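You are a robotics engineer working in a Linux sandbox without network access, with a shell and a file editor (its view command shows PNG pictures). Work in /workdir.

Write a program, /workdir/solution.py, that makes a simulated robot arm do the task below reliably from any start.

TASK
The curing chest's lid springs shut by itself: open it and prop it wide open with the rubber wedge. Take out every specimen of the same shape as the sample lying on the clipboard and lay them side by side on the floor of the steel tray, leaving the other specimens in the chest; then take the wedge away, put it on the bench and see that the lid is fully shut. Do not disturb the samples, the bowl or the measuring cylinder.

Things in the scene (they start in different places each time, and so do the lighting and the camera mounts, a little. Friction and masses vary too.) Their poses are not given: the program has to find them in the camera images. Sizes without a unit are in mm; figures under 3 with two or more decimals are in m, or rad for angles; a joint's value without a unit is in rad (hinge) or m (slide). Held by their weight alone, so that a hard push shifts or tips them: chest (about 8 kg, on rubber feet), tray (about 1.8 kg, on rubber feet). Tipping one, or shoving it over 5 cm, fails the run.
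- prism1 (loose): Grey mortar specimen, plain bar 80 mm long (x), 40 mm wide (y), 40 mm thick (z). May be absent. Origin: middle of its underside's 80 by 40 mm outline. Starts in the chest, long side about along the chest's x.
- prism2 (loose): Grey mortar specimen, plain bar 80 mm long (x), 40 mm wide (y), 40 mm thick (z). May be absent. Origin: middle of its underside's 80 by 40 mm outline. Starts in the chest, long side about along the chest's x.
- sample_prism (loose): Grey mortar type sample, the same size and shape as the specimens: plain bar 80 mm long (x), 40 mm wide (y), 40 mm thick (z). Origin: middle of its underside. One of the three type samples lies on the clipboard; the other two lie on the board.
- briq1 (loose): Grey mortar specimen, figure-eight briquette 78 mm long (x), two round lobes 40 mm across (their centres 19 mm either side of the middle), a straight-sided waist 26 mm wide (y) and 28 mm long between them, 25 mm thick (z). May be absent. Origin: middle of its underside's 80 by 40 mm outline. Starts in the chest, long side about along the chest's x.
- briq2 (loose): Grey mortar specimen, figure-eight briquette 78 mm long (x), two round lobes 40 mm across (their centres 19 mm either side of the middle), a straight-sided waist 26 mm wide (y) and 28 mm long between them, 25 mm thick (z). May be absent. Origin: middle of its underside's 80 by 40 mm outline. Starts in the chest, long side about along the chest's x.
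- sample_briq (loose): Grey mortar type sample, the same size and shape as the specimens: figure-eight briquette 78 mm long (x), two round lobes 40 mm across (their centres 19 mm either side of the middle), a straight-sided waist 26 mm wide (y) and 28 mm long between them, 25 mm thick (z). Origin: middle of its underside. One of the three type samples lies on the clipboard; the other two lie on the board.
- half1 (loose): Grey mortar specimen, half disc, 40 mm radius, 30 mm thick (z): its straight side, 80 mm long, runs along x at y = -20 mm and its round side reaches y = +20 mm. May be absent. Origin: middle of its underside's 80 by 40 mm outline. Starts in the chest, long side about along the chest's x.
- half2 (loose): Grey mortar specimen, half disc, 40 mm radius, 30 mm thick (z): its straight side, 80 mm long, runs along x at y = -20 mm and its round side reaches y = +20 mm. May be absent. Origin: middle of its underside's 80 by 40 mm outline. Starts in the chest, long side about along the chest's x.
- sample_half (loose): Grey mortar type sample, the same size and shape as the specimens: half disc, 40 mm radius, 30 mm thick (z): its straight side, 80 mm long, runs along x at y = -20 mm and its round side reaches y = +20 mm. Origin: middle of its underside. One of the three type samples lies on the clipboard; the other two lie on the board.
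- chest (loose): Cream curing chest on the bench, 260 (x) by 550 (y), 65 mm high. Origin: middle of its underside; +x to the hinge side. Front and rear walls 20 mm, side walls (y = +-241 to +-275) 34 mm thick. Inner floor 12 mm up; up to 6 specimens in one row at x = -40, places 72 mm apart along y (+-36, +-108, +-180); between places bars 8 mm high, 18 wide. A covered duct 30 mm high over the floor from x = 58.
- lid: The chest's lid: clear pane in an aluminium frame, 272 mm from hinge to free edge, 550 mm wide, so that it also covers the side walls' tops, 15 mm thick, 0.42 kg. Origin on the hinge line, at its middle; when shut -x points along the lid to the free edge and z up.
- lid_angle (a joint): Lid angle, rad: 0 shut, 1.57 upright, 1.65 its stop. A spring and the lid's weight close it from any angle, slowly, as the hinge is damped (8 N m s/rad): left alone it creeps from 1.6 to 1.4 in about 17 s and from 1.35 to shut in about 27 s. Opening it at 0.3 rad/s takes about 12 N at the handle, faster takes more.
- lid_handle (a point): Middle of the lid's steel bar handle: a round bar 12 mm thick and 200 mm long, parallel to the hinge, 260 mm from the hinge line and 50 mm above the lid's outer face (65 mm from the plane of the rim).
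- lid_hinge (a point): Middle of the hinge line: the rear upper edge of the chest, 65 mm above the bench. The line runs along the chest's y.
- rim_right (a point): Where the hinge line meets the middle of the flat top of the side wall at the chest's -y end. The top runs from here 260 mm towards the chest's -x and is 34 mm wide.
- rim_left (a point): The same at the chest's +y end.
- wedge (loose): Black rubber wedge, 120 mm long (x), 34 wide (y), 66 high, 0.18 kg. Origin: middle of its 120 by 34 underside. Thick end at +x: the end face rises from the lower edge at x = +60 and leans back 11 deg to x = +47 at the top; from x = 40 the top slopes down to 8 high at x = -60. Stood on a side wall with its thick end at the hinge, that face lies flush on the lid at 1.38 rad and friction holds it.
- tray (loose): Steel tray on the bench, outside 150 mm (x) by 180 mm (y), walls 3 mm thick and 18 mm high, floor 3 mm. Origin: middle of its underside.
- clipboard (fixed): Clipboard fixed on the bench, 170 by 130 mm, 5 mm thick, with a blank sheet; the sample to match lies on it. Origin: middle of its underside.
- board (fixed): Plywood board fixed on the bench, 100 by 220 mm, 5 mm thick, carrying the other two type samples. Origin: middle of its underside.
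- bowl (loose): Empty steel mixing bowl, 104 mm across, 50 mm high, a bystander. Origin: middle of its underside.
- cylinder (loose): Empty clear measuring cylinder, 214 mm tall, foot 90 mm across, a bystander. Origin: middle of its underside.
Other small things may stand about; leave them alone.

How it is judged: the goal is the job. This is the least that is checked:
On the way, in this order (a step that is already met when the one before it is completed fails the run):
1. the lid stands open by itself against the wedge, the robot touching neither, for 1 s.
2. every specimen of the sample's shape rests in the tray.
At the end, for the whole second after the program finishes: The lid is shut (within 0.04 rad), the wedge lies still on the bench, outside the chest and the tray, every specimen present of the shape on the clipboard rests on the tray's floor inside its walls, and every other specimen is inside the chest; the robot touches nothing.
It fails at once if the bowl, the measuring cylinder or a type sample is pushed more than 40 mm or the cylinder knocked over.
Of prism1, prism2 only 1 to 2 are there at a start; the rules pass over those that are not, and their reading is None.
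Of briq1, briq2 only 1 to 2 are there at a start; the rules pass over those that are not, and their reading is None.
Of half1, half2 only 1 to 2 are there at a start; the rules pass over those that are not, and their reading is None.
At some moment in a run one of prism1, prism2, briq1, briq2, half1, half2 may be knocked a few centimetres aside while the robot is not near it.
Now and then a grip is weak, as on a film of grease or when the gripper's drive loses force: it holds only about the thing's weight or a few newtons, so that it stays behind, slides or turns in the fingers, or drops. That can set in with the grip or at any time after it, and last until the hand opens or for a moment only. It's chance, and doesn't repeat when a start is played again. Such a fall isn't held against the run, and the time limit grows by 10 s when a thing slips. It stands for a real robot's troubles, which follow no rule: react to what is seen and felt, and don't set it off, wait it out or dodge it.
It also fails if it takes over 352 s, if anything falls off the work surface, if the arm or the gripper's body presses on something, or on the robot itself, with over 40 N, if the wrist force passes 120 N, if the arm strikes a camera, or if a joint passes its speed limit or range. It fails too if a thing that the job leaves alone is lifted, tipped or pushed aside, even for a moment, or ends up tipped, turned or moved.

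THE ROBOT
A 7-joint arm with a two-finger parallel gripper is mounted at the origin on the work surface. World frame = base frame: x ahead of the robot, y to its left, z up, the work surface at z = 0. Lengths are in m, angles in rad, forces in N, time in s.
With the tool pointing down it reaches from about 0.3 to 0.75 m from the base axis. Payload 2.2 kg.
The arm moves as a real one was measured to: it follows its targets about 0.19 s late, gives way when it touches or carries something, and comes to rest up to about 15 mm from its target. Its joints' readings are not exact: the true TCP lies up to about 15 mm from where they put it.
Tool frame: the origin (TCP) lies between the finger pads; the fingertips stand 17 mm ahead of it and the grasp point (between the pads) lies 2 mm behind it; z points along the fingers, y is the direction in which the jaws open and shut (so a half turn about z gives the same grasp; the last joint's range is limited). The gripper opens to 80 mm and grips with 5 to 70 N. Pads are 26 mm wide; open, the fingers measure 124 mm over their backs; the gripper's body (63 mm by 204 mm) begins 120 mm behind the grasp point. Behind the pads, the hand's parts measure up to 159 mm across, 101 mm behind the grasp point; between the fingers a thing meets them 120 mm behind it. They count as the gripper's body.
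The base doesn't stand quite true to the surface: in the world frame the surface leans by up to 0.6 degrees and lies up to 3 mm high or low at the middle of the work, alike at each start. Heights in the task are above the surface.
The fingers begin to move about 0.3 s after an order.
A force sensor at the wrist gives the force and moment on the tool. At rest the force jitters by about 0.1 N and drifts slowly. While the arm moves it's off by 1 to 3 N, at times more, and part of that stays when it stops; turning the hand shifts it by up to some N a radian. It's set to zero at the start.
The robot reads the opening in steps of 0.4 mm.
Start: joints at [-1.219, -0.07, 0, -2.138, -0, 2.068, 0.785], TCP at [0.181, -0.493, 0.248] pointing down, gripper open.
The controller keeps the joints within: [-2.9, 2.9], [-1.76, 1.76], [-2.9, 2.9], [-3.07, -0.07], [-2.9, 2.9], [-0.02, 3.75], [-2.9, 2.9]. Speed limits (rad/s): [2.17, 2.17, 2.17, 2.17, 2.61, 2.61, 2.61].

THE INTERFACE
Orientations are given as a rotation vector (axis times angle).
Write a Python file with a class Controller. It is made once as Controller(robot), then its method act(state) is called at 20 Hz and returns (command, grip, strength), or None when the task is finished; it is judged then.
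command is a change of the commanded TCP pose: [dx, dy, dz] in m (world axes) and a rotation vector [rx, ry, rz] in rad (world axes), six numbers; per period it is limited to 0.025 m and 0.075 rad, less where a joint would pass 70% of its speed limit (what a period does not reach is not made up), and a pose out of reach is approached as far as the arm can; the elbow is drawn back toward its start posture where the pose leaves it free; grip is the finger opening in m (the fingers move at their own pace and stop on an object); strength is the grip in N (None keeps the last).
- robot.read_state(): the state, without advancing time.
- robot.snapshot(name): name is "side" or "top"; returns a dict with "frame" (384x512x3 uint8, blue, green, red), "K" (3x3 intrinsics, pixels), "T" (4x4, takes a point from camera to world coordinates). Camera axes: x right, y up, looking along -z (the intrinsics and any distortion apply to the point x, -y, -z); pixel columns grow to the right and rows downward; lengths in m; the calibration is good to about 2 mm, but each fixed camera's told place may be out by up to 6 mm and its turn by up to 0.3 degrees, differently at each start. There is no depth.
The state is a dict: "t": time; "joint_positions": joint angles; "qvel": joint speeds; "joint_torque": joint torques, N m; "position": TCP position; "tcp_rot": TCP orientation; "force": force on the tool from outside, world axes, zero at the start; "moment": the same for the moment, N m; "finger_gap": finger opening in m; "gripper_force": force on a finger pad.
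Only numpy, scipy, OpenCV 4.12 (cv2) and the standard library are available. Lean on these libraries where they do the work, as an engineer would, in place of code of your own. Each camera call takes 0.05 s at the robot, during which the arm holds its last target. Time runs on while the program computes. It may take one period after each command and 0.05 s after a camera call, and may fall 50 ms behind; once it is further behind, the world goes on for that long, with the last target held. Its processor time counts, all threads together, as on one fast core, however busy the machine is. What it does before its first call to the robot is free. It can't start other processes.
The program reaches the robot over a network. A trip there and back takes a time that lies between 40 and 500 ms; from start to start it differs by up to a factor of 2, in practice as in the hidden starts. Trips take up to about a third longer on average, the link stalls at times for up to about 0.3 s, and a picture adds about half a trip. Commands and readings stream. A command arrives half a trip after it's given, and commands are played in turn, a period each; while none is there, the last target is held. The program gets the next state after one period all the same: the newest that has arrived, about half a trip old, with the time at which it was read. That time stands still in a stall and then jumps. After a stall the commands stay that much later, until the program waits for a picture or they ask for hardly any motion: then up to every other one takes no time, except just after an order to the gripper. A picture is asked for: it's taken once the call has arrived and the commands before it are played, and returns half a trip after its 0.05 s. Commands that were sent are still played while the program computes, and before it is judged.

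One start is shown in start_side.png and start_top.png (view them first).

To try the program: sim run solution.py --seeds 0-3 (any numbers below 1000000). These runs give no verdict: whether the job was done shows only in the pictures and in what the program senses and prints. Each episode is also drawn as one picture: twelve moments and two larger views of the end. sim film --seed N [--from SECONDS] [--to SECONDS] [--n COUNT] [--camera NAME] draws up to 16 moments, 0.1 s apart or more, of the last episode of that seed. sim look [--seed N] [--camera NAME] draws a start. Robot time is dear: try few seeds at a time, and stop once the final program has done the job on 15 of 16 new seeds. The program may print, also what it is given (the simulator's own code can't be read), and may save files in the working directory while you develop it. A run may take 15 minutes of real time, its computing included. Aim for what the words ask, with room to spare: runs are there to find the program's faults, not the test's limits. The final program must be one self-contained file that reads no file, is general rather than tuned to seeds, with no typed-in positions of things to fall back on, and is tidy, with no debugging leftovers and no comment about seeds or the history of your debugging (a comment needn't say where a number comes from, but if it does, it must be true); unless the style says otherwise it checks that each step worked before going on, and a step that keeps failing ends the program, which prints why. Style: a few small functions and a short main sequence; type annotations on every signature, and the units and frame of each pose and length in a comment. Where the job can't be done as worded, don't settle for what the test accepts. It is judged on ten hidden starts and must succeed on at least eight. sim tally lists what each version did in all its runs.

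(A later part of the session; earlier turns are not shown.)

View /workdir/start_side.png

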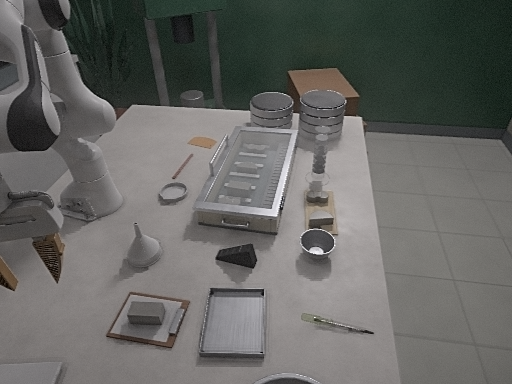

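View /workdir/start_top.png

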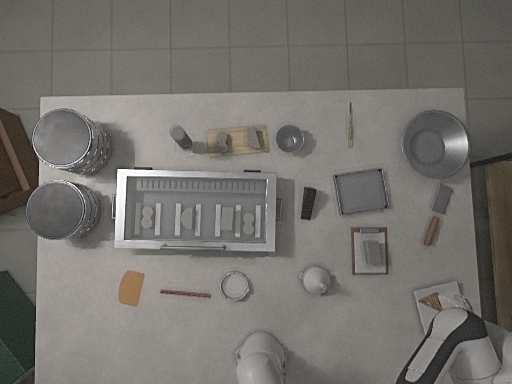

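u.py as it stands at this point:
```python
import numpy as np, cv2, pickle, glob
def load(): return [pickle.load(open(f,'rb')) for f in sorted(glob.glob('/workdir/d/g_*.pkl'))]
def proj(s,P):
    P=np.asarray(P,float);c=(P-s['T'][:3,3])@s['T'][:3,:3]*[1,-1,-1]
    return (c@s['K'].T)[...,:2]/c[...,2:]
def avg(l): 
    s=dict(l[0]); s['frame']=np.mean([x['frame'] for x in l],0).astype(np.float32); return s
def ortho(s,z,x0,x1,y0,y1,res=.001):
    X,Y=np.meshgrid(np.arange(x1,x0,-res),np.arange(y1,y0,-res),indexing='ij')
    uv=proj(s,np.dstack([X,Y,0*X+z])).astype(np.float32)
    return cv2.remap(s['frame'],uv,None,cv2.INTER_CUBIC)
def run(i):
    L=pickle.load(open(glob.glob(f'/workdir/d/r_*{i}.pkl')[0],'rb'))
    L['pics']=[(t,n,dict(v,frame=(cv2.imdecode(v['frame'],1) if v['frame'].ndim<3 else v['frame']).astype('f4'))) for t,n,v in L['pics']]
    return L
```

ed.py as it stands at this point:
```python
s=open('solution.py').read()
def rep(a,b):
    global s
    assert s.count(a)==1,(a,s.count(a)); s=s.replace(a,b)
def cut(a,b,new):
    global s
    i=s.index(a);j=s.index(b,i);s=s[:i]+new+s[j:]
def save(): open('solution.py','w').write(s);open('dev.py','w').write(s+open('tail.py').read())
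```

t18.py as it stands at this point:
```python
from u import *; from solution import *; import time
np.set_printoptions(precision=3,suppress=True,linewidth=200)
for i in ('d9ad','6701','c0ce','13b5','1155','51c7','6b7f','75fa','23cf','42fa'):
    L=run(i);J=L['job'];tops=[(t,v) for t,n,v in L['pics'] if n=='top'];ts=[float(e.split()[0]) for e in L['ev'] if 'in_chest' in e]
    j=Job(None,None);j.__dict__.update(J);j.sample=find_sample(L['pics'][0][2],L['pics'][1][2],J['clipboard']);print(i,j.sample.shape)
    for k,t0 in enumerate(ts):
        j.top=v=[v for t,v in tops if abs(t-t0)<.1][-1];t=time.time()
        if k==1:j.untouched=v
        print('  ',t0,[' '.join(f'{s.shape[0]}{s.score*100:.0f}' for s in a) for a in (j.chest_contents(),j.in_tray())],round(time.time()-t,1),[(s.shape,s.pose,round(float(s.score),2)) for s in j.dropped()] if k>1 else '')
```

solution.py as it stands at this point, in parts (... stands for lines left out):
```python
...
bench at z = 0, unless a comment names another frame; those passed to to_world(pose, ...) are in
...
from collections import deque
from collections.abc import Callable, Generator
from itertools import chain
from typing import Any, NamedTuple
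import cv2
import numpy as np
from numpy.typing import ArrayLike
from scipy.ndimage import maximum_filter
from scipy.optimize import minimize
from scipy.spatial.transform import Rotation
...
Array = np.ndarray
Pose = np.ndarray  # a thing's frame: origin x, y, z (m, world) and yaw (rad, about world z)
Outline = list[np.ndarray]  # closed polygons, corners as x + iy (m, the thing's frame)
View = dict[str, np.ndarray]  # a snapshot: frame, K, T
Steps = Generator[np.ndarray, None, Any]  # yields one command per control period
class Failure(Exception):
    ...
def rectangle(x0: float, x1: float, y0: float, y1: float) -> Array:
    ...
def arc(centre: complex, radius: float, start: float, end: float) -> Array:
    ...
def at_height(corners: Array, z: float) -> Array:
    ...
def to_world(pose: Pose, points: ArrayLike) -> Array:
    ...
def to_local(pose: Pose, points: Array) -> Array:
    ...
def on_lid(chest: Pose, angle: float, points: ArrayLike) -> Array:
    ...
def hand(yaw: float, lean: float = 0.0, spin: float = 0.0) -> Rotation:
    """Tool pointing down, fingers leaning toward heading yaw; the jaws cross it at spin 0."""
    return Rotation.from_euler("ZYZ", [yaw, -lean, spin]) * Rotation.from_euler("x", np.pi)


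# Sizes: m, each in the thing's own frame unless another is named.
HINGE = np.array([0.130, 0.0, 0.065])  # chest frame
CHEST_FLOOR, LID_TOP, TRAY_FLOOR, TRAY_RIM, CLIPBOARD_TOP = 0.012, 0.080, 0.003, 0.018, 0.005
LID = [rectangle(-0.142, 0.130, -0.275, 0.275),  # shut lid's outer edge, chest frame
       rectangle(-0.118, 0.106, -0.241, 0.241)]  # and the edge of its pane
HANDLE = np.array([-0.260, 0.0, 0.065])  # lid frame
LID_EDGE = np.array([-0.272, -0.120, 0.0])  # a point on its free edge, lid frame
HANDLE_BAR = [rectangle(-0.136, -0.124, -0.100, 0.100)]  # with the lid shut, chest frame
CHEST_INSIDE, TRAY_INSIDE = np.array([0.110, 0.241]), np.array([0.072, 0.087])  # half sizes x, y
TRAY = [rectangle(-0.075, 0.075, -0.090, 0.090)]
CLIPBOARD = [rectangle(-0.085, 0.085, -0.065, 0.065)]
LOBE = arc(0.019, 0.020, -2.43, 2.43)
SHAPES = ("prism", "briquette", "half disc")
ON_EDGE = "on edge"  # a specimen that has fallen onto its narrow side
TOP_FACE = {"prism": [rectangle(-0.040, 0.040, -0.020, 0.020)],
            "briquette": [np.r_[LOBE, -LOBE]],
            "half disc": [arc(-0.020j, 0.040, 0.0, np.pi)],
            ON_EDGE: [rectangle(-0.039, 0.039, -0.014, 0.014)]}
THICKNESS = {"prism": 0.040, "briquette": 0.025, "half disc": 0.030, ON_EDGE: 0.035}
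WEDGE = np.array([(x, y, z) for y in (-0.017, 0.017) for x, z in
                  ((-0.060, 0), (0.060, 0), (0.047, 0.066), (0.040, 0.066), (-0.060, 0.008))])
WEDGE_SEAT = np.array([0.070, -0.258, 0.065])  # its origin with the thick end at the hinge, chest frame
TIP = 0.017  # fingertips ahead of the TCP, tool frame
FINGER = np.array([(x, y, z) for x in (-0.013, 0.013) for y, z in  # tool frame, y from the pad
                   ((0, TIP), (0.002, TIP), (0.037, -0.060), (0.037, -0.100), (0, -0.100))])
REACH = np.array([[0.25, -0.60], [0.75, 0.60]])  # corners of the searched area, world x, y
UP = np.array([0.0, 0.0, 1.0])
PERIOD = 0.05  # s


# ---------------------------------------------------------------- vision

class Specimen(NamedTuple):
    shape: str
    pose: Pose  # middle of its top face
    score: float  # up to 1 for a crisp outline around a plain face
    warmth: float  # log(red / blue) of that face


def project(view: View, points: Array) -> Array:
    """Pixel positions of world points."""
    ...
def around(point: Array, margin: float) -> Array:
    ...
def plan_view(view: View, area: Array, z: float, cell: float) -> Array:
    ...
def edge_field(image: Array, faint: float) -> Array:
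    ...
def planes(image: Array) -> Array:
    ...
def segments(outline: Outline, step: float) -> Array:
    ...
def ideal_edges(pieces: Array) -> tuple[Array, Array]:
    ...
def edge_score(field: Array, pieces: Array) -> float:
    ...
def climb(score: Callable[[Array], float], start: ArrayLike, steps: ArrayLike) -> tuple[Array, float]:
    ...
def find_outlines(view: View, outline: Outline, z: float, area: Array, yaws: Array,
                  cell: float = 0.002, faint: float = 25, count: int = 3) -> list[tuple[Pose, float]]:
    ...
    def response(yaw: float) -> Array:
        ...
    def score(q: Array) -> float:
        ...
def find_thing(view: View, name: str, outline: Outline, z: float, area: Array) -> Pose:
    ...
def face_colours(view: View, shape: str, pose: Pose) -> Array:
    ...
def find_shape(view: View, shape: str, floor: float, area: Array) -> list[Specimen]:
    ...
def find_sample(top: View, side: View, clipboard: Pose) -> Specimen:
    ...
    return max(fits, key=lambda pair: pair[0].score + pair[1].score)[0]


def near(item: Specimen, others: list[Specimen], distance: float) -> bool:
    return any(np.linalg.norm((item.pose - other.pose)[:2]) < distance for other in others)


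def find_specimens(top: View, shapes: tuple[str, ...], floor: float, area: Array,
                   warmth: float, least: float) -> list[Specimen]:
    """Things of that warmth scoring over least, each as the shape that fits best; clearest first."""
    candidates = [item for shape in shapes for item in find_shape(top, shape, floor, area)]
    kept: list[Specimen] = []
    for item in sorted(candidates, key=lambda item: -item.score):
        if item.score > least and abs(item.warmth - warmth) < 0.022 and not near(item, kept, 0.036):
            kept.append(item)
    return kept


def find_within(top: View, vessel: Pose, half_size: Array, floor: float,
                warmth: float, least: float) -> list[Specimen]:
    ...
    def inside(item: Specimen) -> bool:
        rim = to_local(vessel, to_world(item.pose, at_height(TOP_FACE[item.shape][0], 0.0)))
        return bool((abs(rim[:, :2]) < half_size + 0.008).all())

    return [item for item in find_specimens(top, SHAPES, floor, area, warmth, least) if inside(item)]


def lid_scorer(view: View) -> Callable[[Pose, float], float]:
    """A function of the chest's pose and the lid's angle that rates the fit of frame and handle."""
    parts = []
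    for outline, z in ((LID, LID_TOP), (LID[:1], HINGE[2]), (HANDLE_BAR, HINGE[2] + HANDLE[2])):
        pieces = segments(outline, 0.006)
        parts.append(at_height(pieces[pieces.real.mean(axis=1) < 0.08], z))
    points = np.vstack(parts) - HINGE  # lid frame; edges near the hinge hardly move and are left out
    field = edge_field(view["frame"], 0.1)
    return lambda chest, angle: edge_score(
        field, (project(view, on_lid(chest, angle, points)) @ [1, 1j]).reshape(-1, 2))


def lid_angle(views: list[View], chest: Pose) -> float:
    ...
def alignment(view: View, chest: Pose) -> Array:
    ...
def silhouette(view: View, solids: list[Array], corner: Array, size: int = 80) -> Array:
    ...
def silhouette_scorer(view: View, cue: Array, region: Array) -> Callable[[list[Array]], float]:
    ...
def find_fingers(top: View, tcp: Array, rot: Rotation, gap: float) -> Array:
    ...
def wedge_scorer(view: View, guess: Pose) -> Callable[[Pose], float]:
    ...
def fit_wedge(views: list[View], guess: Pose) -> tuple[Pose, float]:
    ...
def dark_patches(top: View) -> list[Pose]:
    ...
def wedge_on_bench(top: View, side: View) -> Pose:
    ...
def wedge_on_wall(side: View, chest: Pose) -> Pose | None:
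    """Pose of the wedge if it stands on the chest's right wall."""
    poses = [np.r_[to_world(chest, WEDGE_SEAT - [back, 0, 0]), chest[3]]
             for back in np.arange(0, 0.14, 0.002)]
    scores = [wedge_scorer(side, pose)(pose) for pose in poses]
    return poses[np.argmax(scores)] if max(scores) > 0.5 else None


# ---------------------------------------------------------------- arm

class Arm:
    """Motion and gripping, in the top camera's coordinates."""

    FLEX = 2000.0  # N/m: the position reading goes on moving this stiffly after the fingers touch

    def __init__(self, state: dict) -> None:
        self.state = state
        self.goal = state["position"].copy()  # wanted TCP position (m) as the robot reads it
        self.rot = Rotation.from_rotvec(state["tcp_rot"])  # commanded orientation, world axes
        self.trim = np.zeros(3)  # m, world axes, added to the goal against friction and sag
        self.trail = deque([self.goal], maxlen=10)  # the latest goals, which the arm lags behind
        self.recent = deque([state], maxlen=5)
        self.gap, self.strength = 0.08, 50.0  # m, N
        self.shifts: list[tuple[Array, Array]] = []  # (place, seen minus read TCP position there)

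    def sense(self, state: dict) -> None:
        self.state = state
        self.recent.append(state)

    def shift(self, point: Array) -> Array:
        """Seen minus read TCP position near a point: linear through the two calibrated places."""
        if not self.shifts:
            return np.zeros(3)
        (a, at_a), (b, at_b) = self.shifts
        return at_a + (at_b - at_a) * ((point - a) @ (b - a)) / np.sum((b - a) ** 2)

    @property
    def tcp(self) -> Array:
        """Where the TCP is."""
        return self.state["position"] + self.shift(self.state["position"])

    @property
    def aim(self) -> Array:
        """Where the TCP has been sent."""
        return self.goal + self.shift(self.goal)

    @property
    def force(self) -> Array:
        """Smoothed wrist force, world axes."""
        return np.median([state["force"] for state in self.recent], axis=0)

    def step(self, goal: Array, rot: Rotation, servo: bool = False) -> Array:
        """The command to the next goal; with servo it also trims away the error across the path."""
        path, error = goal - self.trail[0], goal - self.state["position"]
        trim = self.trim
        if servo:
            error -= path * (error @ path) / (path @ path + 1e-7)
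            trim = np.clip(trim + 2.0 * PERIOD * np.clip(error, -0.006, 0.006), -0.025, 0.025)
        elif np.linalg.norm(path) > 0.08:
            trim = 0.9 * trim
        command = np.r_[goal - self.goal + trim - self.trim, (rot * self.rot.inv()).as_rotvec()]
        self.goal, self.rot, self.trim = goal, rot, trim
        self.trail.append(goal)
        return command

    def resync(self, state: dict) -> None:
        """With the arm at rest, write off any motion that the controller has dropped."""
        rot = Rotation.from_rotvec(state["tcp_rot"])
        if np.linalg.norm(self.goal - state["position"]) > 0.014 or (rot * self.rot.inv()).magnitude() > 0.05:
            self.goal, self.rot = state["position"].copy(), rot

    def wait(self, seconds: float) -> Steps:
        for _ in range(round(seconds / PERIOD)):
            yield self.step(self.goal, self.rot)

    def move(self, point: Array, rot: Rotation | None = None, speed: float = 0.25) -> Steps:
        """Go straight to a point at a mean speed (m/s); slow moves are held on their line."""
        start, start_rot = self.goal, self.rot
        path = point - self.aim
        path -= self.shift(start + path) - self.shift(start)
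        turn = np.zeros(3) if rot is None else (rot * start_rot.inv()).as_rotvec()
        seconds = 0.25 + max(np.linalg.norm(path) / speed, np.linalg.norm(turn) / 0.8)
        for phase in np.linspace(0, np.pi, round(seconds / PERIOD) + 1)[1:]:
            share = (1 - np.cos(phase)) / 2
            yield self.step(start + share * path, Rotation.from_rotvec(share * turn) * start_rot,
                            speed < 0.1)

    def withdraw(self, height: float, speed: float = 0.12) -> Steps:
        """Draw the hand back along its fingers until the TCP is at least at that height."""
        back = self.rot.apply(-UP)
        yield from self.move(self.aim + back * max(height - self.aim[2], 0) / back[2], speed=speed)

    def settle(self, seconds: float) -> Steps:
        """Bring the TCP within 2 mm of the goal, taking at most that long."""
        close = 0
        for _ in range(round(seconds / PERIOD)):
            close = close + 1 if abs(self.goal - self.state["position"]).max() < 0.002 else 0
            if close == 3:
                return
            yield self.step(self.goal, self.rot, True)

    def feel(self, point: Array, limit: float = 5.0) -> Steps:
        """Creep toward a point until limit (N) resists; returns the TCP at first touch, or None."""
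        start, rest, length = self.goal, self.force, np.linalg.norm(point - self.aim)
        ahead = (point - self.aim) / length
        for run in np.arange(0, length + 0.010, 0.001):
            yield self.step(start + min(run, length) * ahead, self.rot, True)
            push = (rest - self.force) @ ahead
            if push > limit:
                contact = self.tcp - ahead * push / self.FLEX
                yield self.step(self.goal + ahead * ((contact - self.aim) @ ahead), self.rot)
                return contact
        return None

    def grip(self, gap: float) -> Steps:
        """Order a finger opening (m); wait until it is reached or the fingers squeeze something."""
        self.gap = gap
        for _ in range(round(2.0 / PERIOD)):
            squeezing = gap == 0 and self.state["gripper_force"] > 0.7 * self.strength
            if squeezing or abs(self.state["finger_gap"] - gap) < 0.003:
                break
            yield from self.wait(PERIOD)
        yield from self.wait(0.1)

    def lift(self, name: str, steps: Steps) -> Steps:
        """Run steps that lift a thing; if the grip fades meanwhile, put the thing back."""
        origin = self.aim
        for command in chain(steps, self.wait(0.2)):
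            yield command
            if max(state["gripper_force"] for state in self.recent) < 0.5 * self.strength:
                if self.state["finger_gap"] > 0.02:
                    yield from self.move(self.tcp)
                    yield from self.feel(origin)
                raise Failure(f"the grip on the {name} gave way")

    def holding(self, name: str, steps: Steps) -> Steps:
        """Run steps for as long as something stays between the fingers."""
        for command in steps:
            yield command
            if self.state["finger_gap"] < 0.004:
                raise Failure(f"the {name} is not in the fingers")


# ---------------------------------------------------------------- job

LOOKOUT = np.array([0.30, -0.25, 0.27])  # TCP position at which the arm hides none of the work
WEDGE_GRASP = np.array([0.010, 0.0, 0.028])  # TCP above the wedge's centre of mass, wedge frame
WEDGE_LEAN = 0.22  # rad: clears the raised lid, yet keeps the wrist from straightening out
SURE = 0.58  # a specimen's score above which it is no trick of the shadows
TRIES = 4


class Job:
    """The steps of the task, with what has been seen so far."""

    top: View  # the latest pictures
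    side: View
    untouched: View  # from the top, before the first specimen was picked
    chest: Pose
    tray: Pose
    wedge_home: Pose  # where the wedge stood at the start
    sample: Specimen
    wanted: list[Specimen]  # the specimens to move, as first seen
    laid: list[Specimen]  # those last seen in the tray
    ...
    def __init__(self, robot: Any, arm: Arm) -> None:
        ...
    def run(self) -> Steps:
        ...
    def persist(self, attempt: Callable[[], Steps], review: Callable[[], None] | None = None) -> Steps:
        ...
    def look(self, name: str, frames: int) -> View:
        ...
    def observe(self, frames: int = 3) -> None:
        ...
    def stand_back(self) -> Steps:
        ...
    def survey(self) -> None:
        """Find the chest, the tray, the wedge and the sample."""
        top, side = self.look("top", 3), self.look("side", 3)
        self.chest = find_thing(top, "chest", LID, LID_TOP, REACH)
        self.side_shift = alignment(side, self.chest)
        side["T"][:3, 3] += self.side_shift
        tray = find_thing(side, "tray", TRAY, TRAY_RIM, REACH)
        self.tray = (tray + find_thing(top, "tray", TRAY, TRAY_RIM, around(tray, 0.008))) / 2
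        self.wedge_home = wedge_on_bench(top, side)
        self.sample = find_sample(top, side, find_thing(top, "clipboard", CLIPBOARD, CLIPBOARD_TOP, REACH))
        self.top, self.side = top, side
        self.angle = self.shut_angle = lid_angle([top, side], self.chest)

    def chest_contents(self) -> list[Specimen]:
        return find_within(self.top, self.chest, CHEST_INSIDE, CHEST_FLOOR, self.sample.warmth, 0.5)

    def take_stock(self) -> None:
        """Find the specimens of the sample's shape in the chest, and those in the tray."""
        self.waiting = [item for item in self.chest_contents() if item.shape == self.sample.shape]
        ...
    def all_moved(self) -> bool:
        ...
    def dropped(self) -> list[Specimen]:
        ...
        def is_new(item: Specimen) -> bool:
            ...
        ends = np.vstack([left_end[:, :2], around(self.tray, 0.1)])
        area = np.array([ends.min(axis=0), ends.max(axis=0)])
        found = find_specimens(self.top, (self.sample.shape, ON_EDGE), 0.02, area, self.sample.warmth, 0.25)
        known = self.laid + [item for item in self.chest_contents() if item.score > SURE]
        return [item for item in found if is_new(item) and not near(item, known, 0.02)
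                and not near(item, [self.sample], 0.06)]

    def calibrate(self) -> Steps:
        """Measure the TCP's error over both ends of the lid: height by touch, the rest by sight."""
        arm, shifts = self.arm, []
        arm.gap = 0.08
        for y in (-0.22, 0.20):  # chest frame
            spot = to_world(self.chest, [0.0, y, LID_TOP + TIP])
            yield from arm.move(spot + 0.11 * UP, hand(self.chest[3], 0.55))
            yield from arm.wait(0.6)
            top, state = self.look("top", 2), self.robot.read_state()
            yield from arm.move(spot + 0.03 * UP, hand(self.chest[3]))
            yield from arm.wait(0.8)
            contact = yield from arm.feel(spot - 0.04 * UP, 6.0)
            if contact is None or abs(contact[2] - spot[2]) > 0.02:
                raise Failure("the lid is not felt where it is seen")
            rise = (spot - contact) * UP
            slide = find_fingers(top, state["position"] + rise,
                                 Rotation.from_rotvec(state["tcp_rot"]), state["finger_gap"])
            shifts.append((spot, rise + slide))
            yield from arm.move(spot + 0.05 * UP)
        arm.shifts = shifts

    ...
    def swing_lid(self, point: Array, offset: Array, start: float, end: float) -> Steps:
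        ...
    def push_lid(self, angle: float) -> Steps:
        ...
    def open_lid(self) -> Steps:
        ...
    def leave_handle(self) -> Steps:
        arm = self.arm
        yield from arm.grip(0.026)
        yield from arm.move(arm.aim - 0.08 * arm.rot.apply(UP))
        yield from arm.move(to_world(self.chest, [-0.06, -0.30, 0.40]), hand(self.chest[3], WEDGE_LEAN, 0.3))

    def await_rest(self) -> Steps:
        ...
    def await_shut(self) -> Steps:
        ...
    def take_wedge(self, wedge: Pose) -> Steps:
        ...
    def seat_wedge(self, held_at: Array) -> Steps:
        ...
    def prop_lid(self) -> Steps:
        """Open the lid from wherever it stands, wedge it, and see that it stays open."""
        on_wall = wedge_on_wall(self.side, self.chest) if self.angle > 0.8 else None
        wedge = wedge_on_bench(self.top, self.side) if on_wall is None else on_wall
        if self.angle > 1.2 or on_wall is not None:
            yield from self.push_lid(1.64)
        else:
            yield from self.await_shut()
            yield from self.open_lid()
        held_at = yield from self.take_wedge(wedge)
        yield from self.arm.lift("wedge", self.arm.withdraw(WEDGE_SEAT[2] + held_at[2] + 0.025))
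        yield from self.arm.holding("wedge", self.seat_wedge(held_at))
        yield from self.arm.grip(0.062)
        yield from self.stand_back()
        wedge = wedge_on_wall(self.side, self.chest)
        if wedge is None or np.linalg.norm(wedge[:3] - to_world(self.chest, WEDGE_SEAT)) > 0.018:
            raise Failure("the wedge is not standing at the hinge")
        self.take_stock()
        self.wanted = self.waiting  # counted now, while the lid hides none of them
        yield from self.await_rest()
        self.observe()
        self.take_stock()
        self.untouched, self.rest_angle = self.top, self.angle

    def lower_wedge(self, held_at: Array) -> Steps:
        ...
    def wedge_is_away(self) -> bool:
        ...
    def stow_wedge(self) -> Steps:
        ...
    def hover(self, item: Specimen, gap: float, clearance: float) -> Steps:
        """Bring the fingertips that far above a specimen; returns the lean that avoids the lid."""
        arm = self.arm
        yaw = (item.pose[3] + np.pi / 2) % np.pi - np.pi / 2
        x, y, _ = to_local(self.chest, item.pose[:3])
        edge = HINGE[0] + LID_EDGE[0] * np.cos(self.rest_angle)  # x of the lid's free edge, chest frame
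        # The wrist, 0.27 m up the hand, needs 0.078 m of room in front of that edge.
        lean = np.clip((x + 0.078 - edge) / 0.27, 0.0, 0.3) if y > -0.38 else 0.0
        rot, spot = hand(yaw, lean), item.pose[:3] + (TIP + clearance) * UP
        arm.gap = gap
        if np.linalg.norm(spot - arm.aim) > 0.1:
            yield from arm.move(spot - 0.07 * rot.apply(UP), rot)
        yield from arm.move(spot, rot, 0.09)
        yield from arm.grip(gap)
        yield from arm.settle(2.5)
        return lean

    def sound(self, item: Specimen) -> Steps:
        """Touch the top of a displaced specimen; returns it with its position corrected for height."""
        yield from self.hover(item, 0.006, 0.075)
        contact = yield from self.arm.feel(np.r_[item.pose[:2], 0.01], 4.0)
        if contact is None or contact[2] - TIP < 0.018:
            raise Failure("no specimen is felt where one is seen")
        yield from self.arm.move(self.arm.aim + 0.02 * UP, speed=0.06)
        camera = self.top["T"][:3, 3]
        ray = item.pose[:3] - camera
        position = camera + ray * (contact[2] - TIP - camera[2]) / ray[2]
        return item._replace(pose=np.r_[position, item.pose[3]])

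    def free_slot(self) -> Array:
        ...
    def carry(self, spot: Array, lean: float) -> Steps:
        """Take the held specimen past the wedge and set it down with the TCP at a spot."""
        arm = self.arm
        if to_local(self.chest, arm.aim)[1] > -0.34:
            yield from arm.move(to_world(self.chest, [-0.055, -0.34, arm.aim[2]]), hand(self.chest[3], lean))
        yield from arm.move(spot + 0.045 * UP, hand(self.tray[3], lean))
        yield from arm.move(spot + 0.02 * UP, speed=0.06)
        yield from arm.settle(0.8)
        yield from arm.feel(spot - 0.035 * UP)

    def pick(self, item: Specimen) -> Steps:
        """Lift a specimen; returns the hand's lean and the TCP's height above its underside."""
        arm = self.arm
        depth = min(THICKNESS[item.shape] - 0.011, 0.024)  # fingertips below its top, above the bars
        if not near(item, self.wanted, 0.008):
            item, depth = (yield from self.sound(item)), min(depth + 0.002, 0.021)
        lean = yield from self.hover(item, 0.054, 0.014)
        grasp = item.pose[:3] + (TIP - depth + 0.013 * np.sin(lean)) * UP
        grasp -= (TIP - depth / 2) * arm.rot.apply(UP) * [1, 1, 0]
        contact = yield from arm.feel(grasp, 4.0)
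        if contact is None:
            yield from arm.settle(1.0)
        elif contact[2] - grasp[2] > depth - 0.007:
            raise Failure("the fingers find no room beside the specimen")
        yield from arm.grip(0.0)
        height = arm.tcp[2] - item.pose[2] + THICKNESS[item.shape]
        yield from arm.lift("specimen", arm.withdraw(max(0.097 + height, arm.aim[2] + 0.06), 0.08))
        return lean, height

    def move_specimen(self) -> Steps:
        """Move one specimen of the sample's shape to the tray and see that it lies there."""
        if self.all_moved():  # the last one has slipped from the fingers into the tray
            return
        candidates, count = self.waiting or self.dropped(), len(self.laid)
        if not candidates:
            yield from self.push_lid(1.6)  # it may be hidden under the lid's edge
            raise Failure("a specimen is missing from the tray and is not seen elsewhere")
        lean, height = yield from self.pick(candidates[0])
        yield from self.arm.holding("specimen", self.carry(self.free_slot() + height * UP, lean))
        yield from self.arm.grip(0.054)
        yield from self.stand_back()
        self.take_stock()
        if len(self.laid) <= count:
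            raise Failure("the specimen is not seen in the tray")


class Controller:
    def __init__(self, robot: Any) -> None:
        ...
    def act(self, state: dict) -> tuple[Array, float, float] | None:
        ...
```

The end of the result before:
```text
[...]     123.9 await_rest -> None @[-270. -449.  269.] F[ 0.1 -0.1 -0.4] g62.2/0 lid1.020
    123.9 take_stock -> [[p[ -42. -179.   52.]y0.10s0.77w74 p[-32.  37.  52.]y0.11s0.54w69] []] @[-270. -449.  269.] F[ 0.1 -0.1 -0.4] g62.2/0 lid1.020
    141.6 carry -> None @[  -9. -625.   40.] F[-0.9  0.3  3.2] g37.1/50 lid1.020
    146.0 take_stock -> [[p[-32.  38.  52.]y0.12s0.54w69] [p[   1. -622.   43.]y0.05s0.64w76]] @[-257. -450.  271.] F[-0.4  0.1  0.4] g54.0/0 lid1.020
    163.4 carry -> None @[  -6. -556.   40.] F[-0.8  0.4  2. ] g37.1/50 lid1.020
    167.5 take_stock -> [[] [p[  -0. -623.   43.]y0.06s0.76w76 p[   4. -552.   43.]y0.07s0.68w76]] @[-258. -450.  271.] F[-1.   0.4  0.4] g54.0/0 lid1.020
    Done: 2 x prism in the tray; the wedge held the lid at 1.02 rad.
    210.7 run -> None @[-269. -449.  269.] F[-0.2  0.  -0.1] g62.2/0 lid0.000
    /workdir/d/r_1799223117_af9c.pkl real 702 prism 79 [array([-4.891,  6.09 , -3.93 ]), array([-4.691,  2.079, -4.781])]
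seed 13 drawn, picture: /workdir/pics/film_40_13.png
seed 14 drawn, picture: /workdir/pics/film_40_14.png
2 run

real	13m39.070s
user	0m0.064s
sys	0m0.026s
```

```bash
cd /workdir; cat > t19.py <<'E'
from u import *; from solution import *; import time
np.set_printoptions(precision=3,suppress=True,linewidth=200)
T=[]
for i,ts in(('f4b0',(1,56,106)),('af9c',(124,))):
  L=run(i);ch=L['job']['chest']
  for t0 in ts:
    v=[v for t,n,v in L['pics'] if n=='top' and t<t0][-1];T.append(ortho(v,.05,ch[0]-.13,ch[0]+.06,ch[1]-.27,ch[1]+.27,.0005)[:380,:1080])
    for sh in SHAPES:
        print(t0,sh,[(to_local(ch,s.pose[:3]),round(s.pose[3],2),round(float(s.score),2),round(float(s.warmth-L['warmth']),3)) for s in find_shape(v,sh,.012,around(to_world(ch,[-.04,.18,0]),.02))[:2]])
cv2.imwrite('a.png',cv2.convertScaleAbs(np.vstack(T),alpha=1.5))
import cProfile
cProfile.run("find_within(v,ch,CHEST_INSIDE,.012,L['warmth'],.5)",sort='tottime')
E
python3 t19.py | head -26
```

View /workdir/a.png

```text
1 prism [(array([-0.037,  0.18 ,  0.052]), np.float64(3.09), 0.69, -0.029), (array([-0.037,  0.193,  0.052]), np.float64(3.08), 0.33, -0.033)]
1 briquette [(array([-0.039,  0.185,  0.037]), np.float64(3.14), 0.44, -0.029), (array([-0.018,  0.185,  0.037]), np.float64(3.08), 0.26, -0.032)]
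1 half disc [(array([-0.038,  0.184,  0.042]), np.float64(-0.01), 0.53, -0.029), (array([-0.049,  0.198,  0.042]), np.float64(0.47), 0.29, -0.033)]
56 prism [(array([-0.036,  0.183,  0.052]), np.float64(3.11), 0.53, -0.007), (array([-0.037,  0.165,  0.052]), np.float64(3.08), -0.02, -0.007)]
56 briquette [(array([-0.037,  0.182,  0.037]), np.float64(-0.01), 0.38, -0.007), (array([-0.041,  0.161,  0.037]), np.float64(2.61), -0.29, -0.008)]
56 half disc [(array([-0.037,  0.185,  0.042]), np.float64(-0.03), 0.5, -0.007), (array([-0.055,  0.18 ,  0.042]), np.float64(0.13), 0.36, -0.008)]
106 prism [(array([-0.037,  0.181,  0.052]), np.float64(3.06), 0.55, -0.007), (array([-0.018,  0.18 ,  0.052]), np.float64(2.99), 0.36, -0.014)]
106 briquette [(array([-0.039,  0.186,  0.037]), np.float64(-0.02), 0.36, -0.006), (array([-0.06 ,  0.199,  0.037]), np.float64(2.8), 0.16, -0.015)]
106 half disc [(array([-0.038,  0.186,  0.042]), np.float64(-0.01), 0.44, -0.006), (array([-0.048,  0.198,  0.042]), np.float64(0.47), 0.41, -0.013)]
124 prism [(array([-0.062,  0.183,  0.052]), np.float64(3.02), 0.44, -0.007), (array([-0.049,  0.18 ,  0.052]), np.float64(3.05), 0.31, -0.013)]
124 briquette [(array([-0.036,  0.179,  0.037]), np.float64(3.04), 0.28, -0.027), (array([-0.06 ,  0.178,  0.037]), np.float64(3.06), 0.21, -0.006)]
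124 half disc [(array([-0.063,  0.184,  0.042]), np.float64(6.28), 0.57, -0.005), (array([-0.035,  0.181,  0.042]), np.float64(6.12), 0.34, -0.028)]
         412069 function calls in 3.191 seconds

   Ordered by: internal time

   ncalls  tottime  percall  cumtime  percall filename:lineno(function)
      127    1.095    0.009    1.095    0.009 {matchTemplate}
    19842    0.237    0.000    0.237    0.000 {method 'reduce' of 'numpy.ufunc' objects}
     6622    0.233    0.000    0.639    0.000 solution.py:151(ideal_edges)
      102    0.224    0.002    1.845    0.018 _optimize.py:700(_minimize_neldermead)
     6495    0.187    0.000    1.365    0.000 solution.py:189(score)
    13528    0.161    0.000    0.484    0.000 _methods.py:117(_mean)
     6495    0.114    0.000    1.178    0.000 solution.py:156(edge_score)
     6622    0.106    0.000    0.111    0.000 _function_base_impl.py:1671(angle)
     6600    0.103    0.000    0.103    0.000 {remap}
Exception ignored on flushing sys.stdout:
BrokenPipeError: [Errno 32] Broken pipe
```

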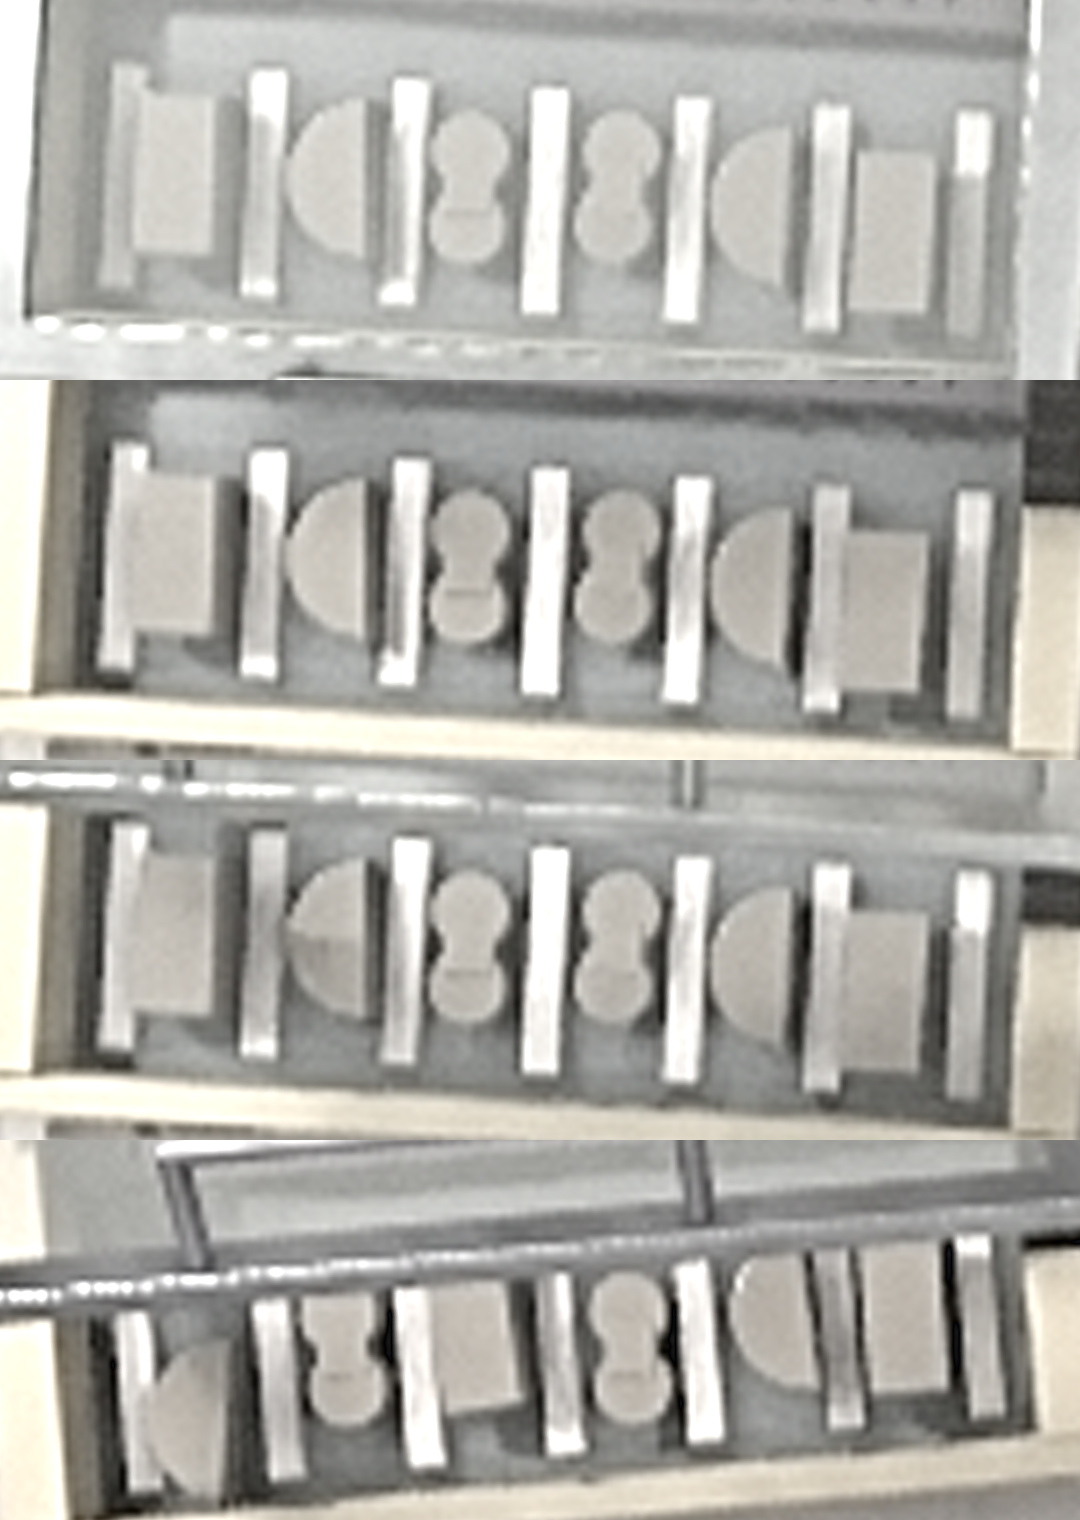

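```bash
cd /workdir; cat > t20.py <<'E'
from u import *; from solution import *; from multiprocessing import Pool
np.set_printoptions(precision=2,suppress=True,linewidth=200)
def contrast(v,s,w,d,mode):
    p=segments(TOP_FACE[s.shape],.003);mid=p.mean(1);out=-1j*np.exp(1j*np.angle(p[:,1]-p[:,0]));r=[]
    for k in(-d,d):
        px=project(v,to_world(s.pose,at_height(mid+k*out,0))).astype('f4');c=np.log(cv2.remap(v['frame'],px[None],None,cv2.INTER_LINEAR)[0]+10)
        e=c[:,2]-c[:,0]-s.warmth
        g=c.mean(1)-np.median(face_colours(v,s.shape,s.pose).mean(1))
        r.append(np.exp(-(e/.03)**2-mode*(g/.25)**2).mean())
    return r[0]-r[1]
def one(i):
    L=run(i);ch=L['job']['chest'];ts=[float(e.split()[0]) for e in L['ev'] if 'in_chest' in e or 'take_stock' in e][:2]
    V=[v for t,n,v in L['pics'] if n=='top' and ts[0]-.1<t<ts[1]+.1];V=V[:-1:5]+V[-1:];R=[]
    for y in(-.18,-.108,-.036,.036,.108,.18):
        A=[]
        for v in V:
            row=[]
            for sh in SHAPES:
                c=[s for s in find_shape(v,sh,.012,around(to_world(ch,[-.035,y,0]),.02)+[[-.035,0],[.035,0]]) if abs(s.warmth-L['warmth'])<.022]
                s=max(c,key=lambda s:s.score,default=None)
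                row.append([0]*5 if s is None else [s.score]+[contrast(v,s,L['warmth'],d,m) for d in(.004,.006) for m in(0,1)])
            A.append(row)
        R.append((i,y,np.array(A)))
    return R
R=sum(Pool(4).map(one,('d9ad','6701','c0ce','13b5','1155','51c7','6b7f','75fa','23cf','42fa','f4b0','af9c')),[])
for k,w in((1,0),(1,.5),(2,.5),(3,.5),(4,.5),(2,1),(4,1)):
    M=[];Tt=[];F=[]
    for i,y,A in R:
        S=A[...,0]*(1-w)+w*A[...,k];m=A[...,0].mean(0)
        if m.max()<.45:F.append(S.max());continue
        t=m.argmax();M.append((S[:,t]-np.delete(S,t,1).max(1)).min());Tt.append(S[:,t].min())
    print(k,w,len(M),'margin',np.sort(M)[:6],'true',np.sort(Tt)[:6],'empty',np.sort(F)[-4:])
E
python3 t20.py
```

```text
1 0 58 margin [0.   0.03 0.05 0.06 0.07 0.09] true [0.   0.52 0.53 0.53 0.54 0.58] empty [0. 0. 0. 0.]
1 0.5 58 margin [-0.03 -0.02  0.    0.01  0.02  0.03] true [0.   0.33 0.34 0.36 0.36 0.36] empty [0. 0. 0. 0.]
2 0.5 58 margin [0.   0.03 0.04 0.04 0.05 0.06] true [0.   0.52 0.53 0.54 0.55 0.56] empty [0. 0. 0. 0.]
3 0.5 58 margin [-0.1  -0.02 -0.    0.    0.03  0.03] true [0.   0.41 0.41 0.44 0.44 0.44] empty [0. 0. 0. 0.]
4 0.5 58 margin [-0.01 -0.01 -0.    0.    0.    0.03] true [0.   0.56 0.58 0.58 0.58 0.62] empty [0. 0. 0. 0.]
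2 1 58 margin [-0.12 -0.07 -0.05 -0.   -0.    0.  ] true [0.   0.48 0.49 0.5  0.51 0.51] empty [0. 0. 0. 0.]
4 1 58 margin [-0.21 -0.21 -0.13 -0.13 -0.12 -0.11] true [0.   0.46 0.55 0.57 0.57 0.57] empty [0. 0. 0. 0.]
```

```bash
cd /workdir; python3 - <<'E'
s=open('t20.py').read()
i=s.index('def contrast');j=s.index('def one')
s=s[:i]+'''def feats(v,s):
    p=segments(TOP_FACE[s.shape],.002);mid=p.mean(1);out=-1j*np.exp(1j*np.angle(p[:,1]-p[:,0]))
    def G(k):
        px=project(v,to_world(s.pose,at_height(mid+k*out,0))).astype('f4');return np.log(cv2.remap(v['frame'],px[None],None,cv2.INTER_LINEAR)[0]+10).mean(1)
    a,b,c=G(-.008),G(-.0025),G(.0025);step=abs(b-c);f=[]
    for t in(.04,.08): f.append(np.mean(np.tanh(step/t)))
    for t in(.04,.08): f.append(np.mean(np.tanh(step/t)*np.exp(-((a-b)/.2)**2)))
    g=np.median(face_colours(v,s.shape,s.pose).mean(1))
    f.append(np.mean(np.tanh(step/.06)*np.exp(-((G(-.0035)-g)/.2)**2)))
    f.append(np.mean(np.tanh((step/.06)**2)*np.exp(-((G(-.0035)-g)/.2)**2)))
    return f
'''+s[j:]
s=s.replace('[0]*5','[0]*7').replace("[contrast(v,s,L['warmth'],d,m) for d in(.004,.006) for m in(0,1)]","feats(v,s)").replace('((1,0),(1,.5),(2,.5),(3,.5),(4,.5),(2,1),(4,1))','[(1,0)]+[(k,w) for w in(.5,1) for k in range(1,7)]')
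s+="\nprint([(i,y,A[...,0].max(1)) for i,y,A in R if A[...,0].mean(0).max()>.2 and A[...,0].max(1).min()==0])"
open('t20.py','w').write(s)
E
python3 t20.py
```

```text
1 0 58 margin [0.   0.03 0.05 0.06 0.07 0.09] true [0.   0.52 0.53 0.53 0.54 0.58] empty [0. 0. 0. 0.]
1 0.5 58 margin [0.   0.03 0.08 0.08 0.08 0.08] true [0.   0.69 0.71 0.74 0.74 0.78] empty [0.   0.   0.   0.41]
2 0.5 58 margin [0.   0.05 0.07 0.09 0.09 0.1 ] true [0.   0.64 0.67 0.71 0.73 0.75] empty [0.   0.   0.   0.39]
3 0.5 58 margin [-0.01 -0.    0.    0.02  0.04  0.04] true [0.   0.58 0.61 0.63 0.63 0.64] empty [0.   0.   0.   0.17]
4 0.5 58 margin [0.   0.01 0.02 0.05 0.05 0.06] true [0.   0.57 0.6  0.62 0.62 0.62] empty [0.   0.   0.   0.15]
5 0.5 58 margin [0.   0.03 0.04 0.06 0.07 0.08] true [0.   0.59 0.65 0.65 0.66 0.68] empty [0. 0. 0. 0.]
6 0.5 58 margin [0.   0.04 0.05 0.08 0.08 0.08] true [0.   0.58 0.63 0.66 0.66 0.68] empty [0. 0. 0. 0.]
1 1 58 margin [-0.04  0.01  0.01  0.01  0.02  0.02] true [0.   0.84 0.9  0.93 0.94 0.95] empty [0.   0.   0.   0.97]
2 1 58 margin [-0.02  0.02  0.03  0.03  0.05  0.05] true [0.   0.75 0.82 0.88 0.91 0.91] empty [0.   0.   0.   0.93]
3 1 58 margin [-0.14 -0.11 -0.07 -0.05 -0.03 -0.03] true [0.   0.53 0.61 0.63 0.68 0.68] empty [0.   0.   0.   0.49]
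4 1 58 margin [-0.09 -0.03 -0.01 -0.01  0.    0.01] true [0.   0.51 0.58 0.62 0.66 0.67] empty [0.   0.   0.   0.45]
5 1 58 margin [-0.09 -0.08 -0.01  0.    0.05  0.06] true [0.   0.61 0.71 0.72 0.72 0.76] empty [0.   0.   0.   0.09]
6 1 58 margin [-0.07 -0.07  0.    0.02  0.08  0.08] true [0.   0.6  0.71 0.72 0.72 0.73] empty [0.   0.   0.   0.09]
[('6701', -0.18, array([0.81, 0.8 , 0.37, 0.  ]))]
```

```bash
cd /workdir; python3 - <<'E'
from ed import *
rep('''TRAY = [rect''','''PLACES = (-0.180, -0.108, -0.036, 0.036, 0.108, 0.180)  # y of the specimens' places, chest frame
TRAY = [rect''')
rep('''    warmth: float  # log(red / blue) of that face
''','''    warmth: float  # log(red / blue) of that face

    def coloured_like(self, other: "Specimen") -> bool:
        return abs(self.warmth - other.warmth) < 0.022
''')
cut('def find_specimens','def lid_scorer','''def find_loose(top: View, sample: Specimen, floor: float, area: Array) -> list[Specimen]:
    """What may be specimens like the sample, lying flat or on edge in an area; clearest first."""
    candidates = [item for shape in (sample.shape, ON_EDGE) for item in find_shape(top, shape, floor, area)]
    kept: list[Specimen] = []
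    for item in sorted(candidates, key=lambda item: -item.score):
        if item.score > 0.25 and item.coloured_like(sample) and not near(item, kept + [sample], 0.04):
            kept.append(item)
    return kept


def find_in_tray(top: View, sample: Specimen, tray: Pose) -> list[Specimen]:
    """The specimens that lie inside the tray's walls."""
    def inside(item: Specimen) -> bool:
        rim = to_local(tray, to_world(item.pose, at_height(TOP_FACE[item.shape][0], 0.0)))
        return bool((abs(rim[:, :2]) < TRAY_INSIDE + 0.008).all())

    return [item for item in find_loose(top, sample, TRAY_FLOOR, around(tray, 0.07)) if inside(item)]


def fit_place(top: View, chest: Pose, y: float, sample: Specimen | None) -> dict[str, Specimen]:
    """Each shape's best fit at one of the chest's places; given a sample, only fits of its colour."""
    middle = to_world(chest, [-0.025, y, 0.0])
    area = middle[:2] + [[-0.05, -0.03], [0.05, 0.03]]
    fits = [item for shape in SHAPES for item in find_shape(top, shape, CHEST_FLOOR, area)
            if abs(to_local(chest, item.pose[:3])[1] - y) < 0.036
            and (sample is None or item.coloured_like(sample))]
    return {item.shape: item for item in sorted(fits, key=lambda item: item.score)}


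def scores(fits: dict[str, Specimen]) -> Array:
    return np.array([fits[shape].score if shape in fits else 0.0 for shape in SHAPES])


def identify(shut: View, opened: View, chest: Pose, sample: Specimen) -> dict[float, Specimen]:
    """The specimen at each occupied place, judged through the tinted pane and with the lid open."""
    found = {}
    for y in PLACES:
        fits = fit_place(opened, chest, y, sample)
        if scores(fits).max() > 0.42:
            total = scores(fits) + scores(fit_place(shut, chest, y, None))
            found[y] = max(fits.values(), key=lambda item: total[SHAPES.index(item.shape)])
    return found


def track(top: View, chest: Pose, known: dict[float, Specimen], sample: Specimen) -> list[Specimen]:
    """Where those of the identified specimens lie now that are still at their places."""
    found = []
    for y, item in known.items():
        fits = fit_place(top, chest, y, sample)
        if item.shape in fits and fits[item.shape].score > max(0.42, scores(fits).max() - 0.08):
            found.append(fits[item.shape])
    return found


''')
rep('''    scores = [wedge_scorer(side, pose)(pose) for pose in poses]
    return poses[np.argmax(scores)] if max(scores) > 0.5''','''    fits = [wedge_scorer(side, pose)(pose) for pose in poses]
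    return poses[np.argmax(fits)] if max(fits) > 0.5''')
rep('''    untouched: View  # from the top, before''','''    first: View  # from the top, at the start
    untouched: View  # from the top, before''')
rep('''    wanted: list[Specimen]  # the specimens to move, as first seen
''','''    others: dict[float, Specimen]  # by place, as first seen: the specimens to leave
    wanted: dict[float, Specimen]  # and the specimens to move
''')
cut('    def chest_contents','    def calibrate','''    def sort_specimens(self) -> None:
        found = identify(self.first, self.top, self.chest, self.sample)
        self.wanted = {y: item for y, item in found.items() if item.shape == self.sample.shape}
        self.others = {y: item for y, item in found.items() if y not in self.wanted}
        if len(self.wanted) not in (1, 2):
            raise Failure(f"{len(self.wanted)} specimens look like the sample")

    def take_stock(self) -> None:
        self.waiting = track(self.top, self.chest, self.wanted, self.sample)
        self.laid = find_in_tray(self.top, self.sample, self.tray)

    def all_moved(self) -> bool:
        return len(self.laid) >= len(self.wanted) and not self.waiting

    def dropped(self) -> list[Specimen]:
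        """Specimens that have turned up within reach along the way from the chest to the tray."""
        def is_new(item: Specimen) -> bool:
            now, before = (face_colours(view, item.shape, item.pose) for view in (self.top, self.untouched))
            return np.mean(abs(now - before)) > 0.07

        def is_clear_of_lid(item: Specimen) -> bool:
            x, y, _ = to_local(self.chest, item.pose[:3])
            return x < 0.02 or y < -0.39

        left_end = to_world(self.chest, [[-0.2, 0.24, 0], [0.1, 0.24, 0]])
        ends = np.vstack([left_end[:, :2], around(self.tray, 0.1)])
        found = find_loose(self.top, self.sample, 0.02, np.array([ends.min(axis=0), ends.max(axis=0)]))
        known = self.laid + track(self.top, self.chest, self.others, self.sample)
        return [item for item in found
                if is_new(item) and is_clear_of_lid(item) and not near(item, known, 0.02)]

''')
rep('self.top, self.side = top, side','self.first, self.top, self.side = top, top, side')
cut('''        self.take_stock()
        self.wanted = self.waiting''','        yield from self.await_rest','        self.sort_specimens()  # now, while the lid hides none of them\n')
cut('SURE = ','TRIES','')
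cut('    def hover','        arm.gap = gap\n        if np','''    def lean_needed(self, item: Specimen, angle: float) -> float:
        """The lean at a specimen that leaves the wrist 78 mm of room before the lid at that angle."""
        x, y, _ = to_local(self.chest, item.pose[:3])
        edge = HINGE[0] + LID_EDGE[0] * np.cos(angle)  # x of the lid's free edge, chest frame
        return max((max(x, CARRY_X) + 0.078 - edge) / 0.27, 0.0) if y > -0.39 else 0.0

    def hover(self, item: Specimen, lean: float, gap: float, clearance: float) -> Steps:
        """Bring the fingertips that far above a specimen, the jaws across it."""
        arm, rot = self.arm, hand((item.pose[3] + np.pi / 2) % np.pi - np.pi / 2, lean)
        spot = item.pose[:3] + (TIP + clearance) * UP
''')
rep('''        yield from arm.settle(2.5)
        return lean
''','''        yield from arm.settle(2.5)
''')
rep('def sound(self, item: Specimen)','def sound(self, item: Specimen, lean: float)');rep('hover(item, 0.006','hover(item, lean, 0.006')
rep('self.sound(item)','self.sound(item, lean)');rep('lean = yield from self.hover(item, 0.054','yield from self.hover(item, lean, 0.054')
rep('near(item, self.wanted, 0.008)','near(item, list(self.wanted.values()), 0.008)')
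rep('''        arm = self.arm
        depth =''','''        arm, lean = self.arm, self.lean_needed(item, self.rest_angle)
        if lean > 0.3:  # so much would straighten the wrist: raise the lid for a while instead
            yield from self.push_lid(1.6)
            lean = self.lean_needed(item, 1.25)
        depth =''')
rep('[-0.055, -0.34,','[CARRY_X, -0.34,');rep('TRIES = 4','CARRY_X = -0.055  # the line on which specimens pass the wedge, chest frame\nTRIES = 4')
rep('''        candidates, count = self.waiting or self.dropped(), len(self.laid)
        if not candidates:
''','''        candidates, count = self.waiting, len(self.laid)
        if not candidates and self.angle < self.rest_angle + 0.05:  # else its shadows have moved too
            candidates = self.dropped()
        if not candidates:
''')
save()
E
cat > t21.py <<'E'
from u import *; from solution import *; from multiprocessing import Pool; import time
np.set_printoptions(precision=3,suppress=True,linewidth=200)
def one(i):
    L=run(i);J=L['job'];tops=[(t,v) for t,n,v in L['pics'] if n=='top'];ts=[float(e.split()[0]) for e in L['ev'] if 'in_chest' in e or 'take_stock' in e]
    j=Job(None,None);j.__dict__.update(J);j.first=tops[0][1];j.sample=find_sample(j.first,L['pics'][1][2],find_thing(j.first,'',CLIPBOARD,.005,REACH));o=[]
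    for k,t0 in enumerate(ts[:6]):
        j.top=v=[v for t,v in tops if abs(t-t0)<.1][-1];t=time.time()
        if k==0:
            j.sort_specimens();t=time.time()-t
            m={y:np.diff(np.sort(scores(fit_place(v,j.chest,y,j.sample))+scores(fit_place(j.first,j.chest,y,None))))[-1] for y in PLACES}
            o.append(f"{i} {j.sample.shape} {t:.1f}s "+' '.join(f'{s.shape[0]}({m[y]:.2f})' for y,s in sorted({**j.wanted,**j.others}.items())));continue
        if k==1:j.untouched=v
        j.take_stock()
        o.append(str([' '.join(f'{s.shape[0]}{s.score*100:.0f}' for s in a) for a in (j.waiting,j.laid,j.dropped() if k>1 and not j.waiting else [])]))
    return ' '.join(o)
print('\n'.join(Pool(4).map(one,('d9ad','6701','c0ce','13b5','1155','51c7','6b7f','75fa','23cf','42fa','f4b0','af9c'))))
E
python3 t21.py
```

```text
d9ad prism 5.1s h(0.66) p(0.23) p(0.29) b(0.53) ['p76 p77', '', ''] ['p78 p77', '', ''] ['p77', '', ''] ['', 'p57', 'p54'] ['', 'p65 p63', '']
6701 half disc 5.4s b(0.84) p(0.26) h(0.44) b(0.85) ['h67', '', ''] ['', '', 'h27'] ['', '', 'h28'] ['', '', 'h30']
c0ce prism 5.5s b(0.91) p(0.37) b(0.86) h(0.50) ['p81', '', ''] ['', '', 'o74'] ['', '', 'p70'] ['', '', 'p65'] ['', 'p66', 'o29']
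13b5 briquette 6.6s h(0.47) h(0.59) p(0.34) b(0.75) b(0.59) p(0.30) ['b82 b65', '', ''] ['b71 b65', '', ''] ['b65', 'b58', ''] ['', 'b64 b60', '']
1155 briquette 5.9s p(0.32) h(0.51) b(0.45) p(0.36) ['b57', '', ''] ['', 'b65', '']
51c7 half disc 5.5s p(0.31) h(0.71) b(0.67) p(0.25) ['h80', '', ''] ['', 'h68', '']
6b7f half disc 6.1s b(0.82) p(0.29) p(0.37) b(0.74) h(0.63) ['h79', '', ''] ['', 'h66', '']
75fa prism 5.8s h(0.63) h(0.60) b(0.81) p(0.28) p(0.35) ['p70 p59', '', ''] ['p60', 'p56', ''] ['', 'p66 p59', '']
23cf half disc 5.2s p(0.36) b(0.95) b(0.61) h(0.75) ['h77', '', ''] ['', 'h64', 'o34']
42fa half disc 6.3s b(0.79) h(0.68) p(0.35) p(0.26) h(0.51) b(0.83) ['h83 h79', '', ''] ['h78', 'h77', ''] ['', 'h81 h74', '']
f4b0 half disc 6.9s p(0.32) h(0.41) b(0.70) b(0.73) h(0.44) p(0.20) ['h77 h63', '', ''] ['h67 h64', '', ''] ['h64', 'h59', ''] ['h64', 'h60', ''] ['', 'h66 h60', '']
af9c prism 6.4s p(0.35) h(0.59) b(0.85) p(0.34) b(0.73) h(0.48) ['p77 p54', '', ''] ['p54', 'p63', ''] ['', 'p76 p67', '']
```

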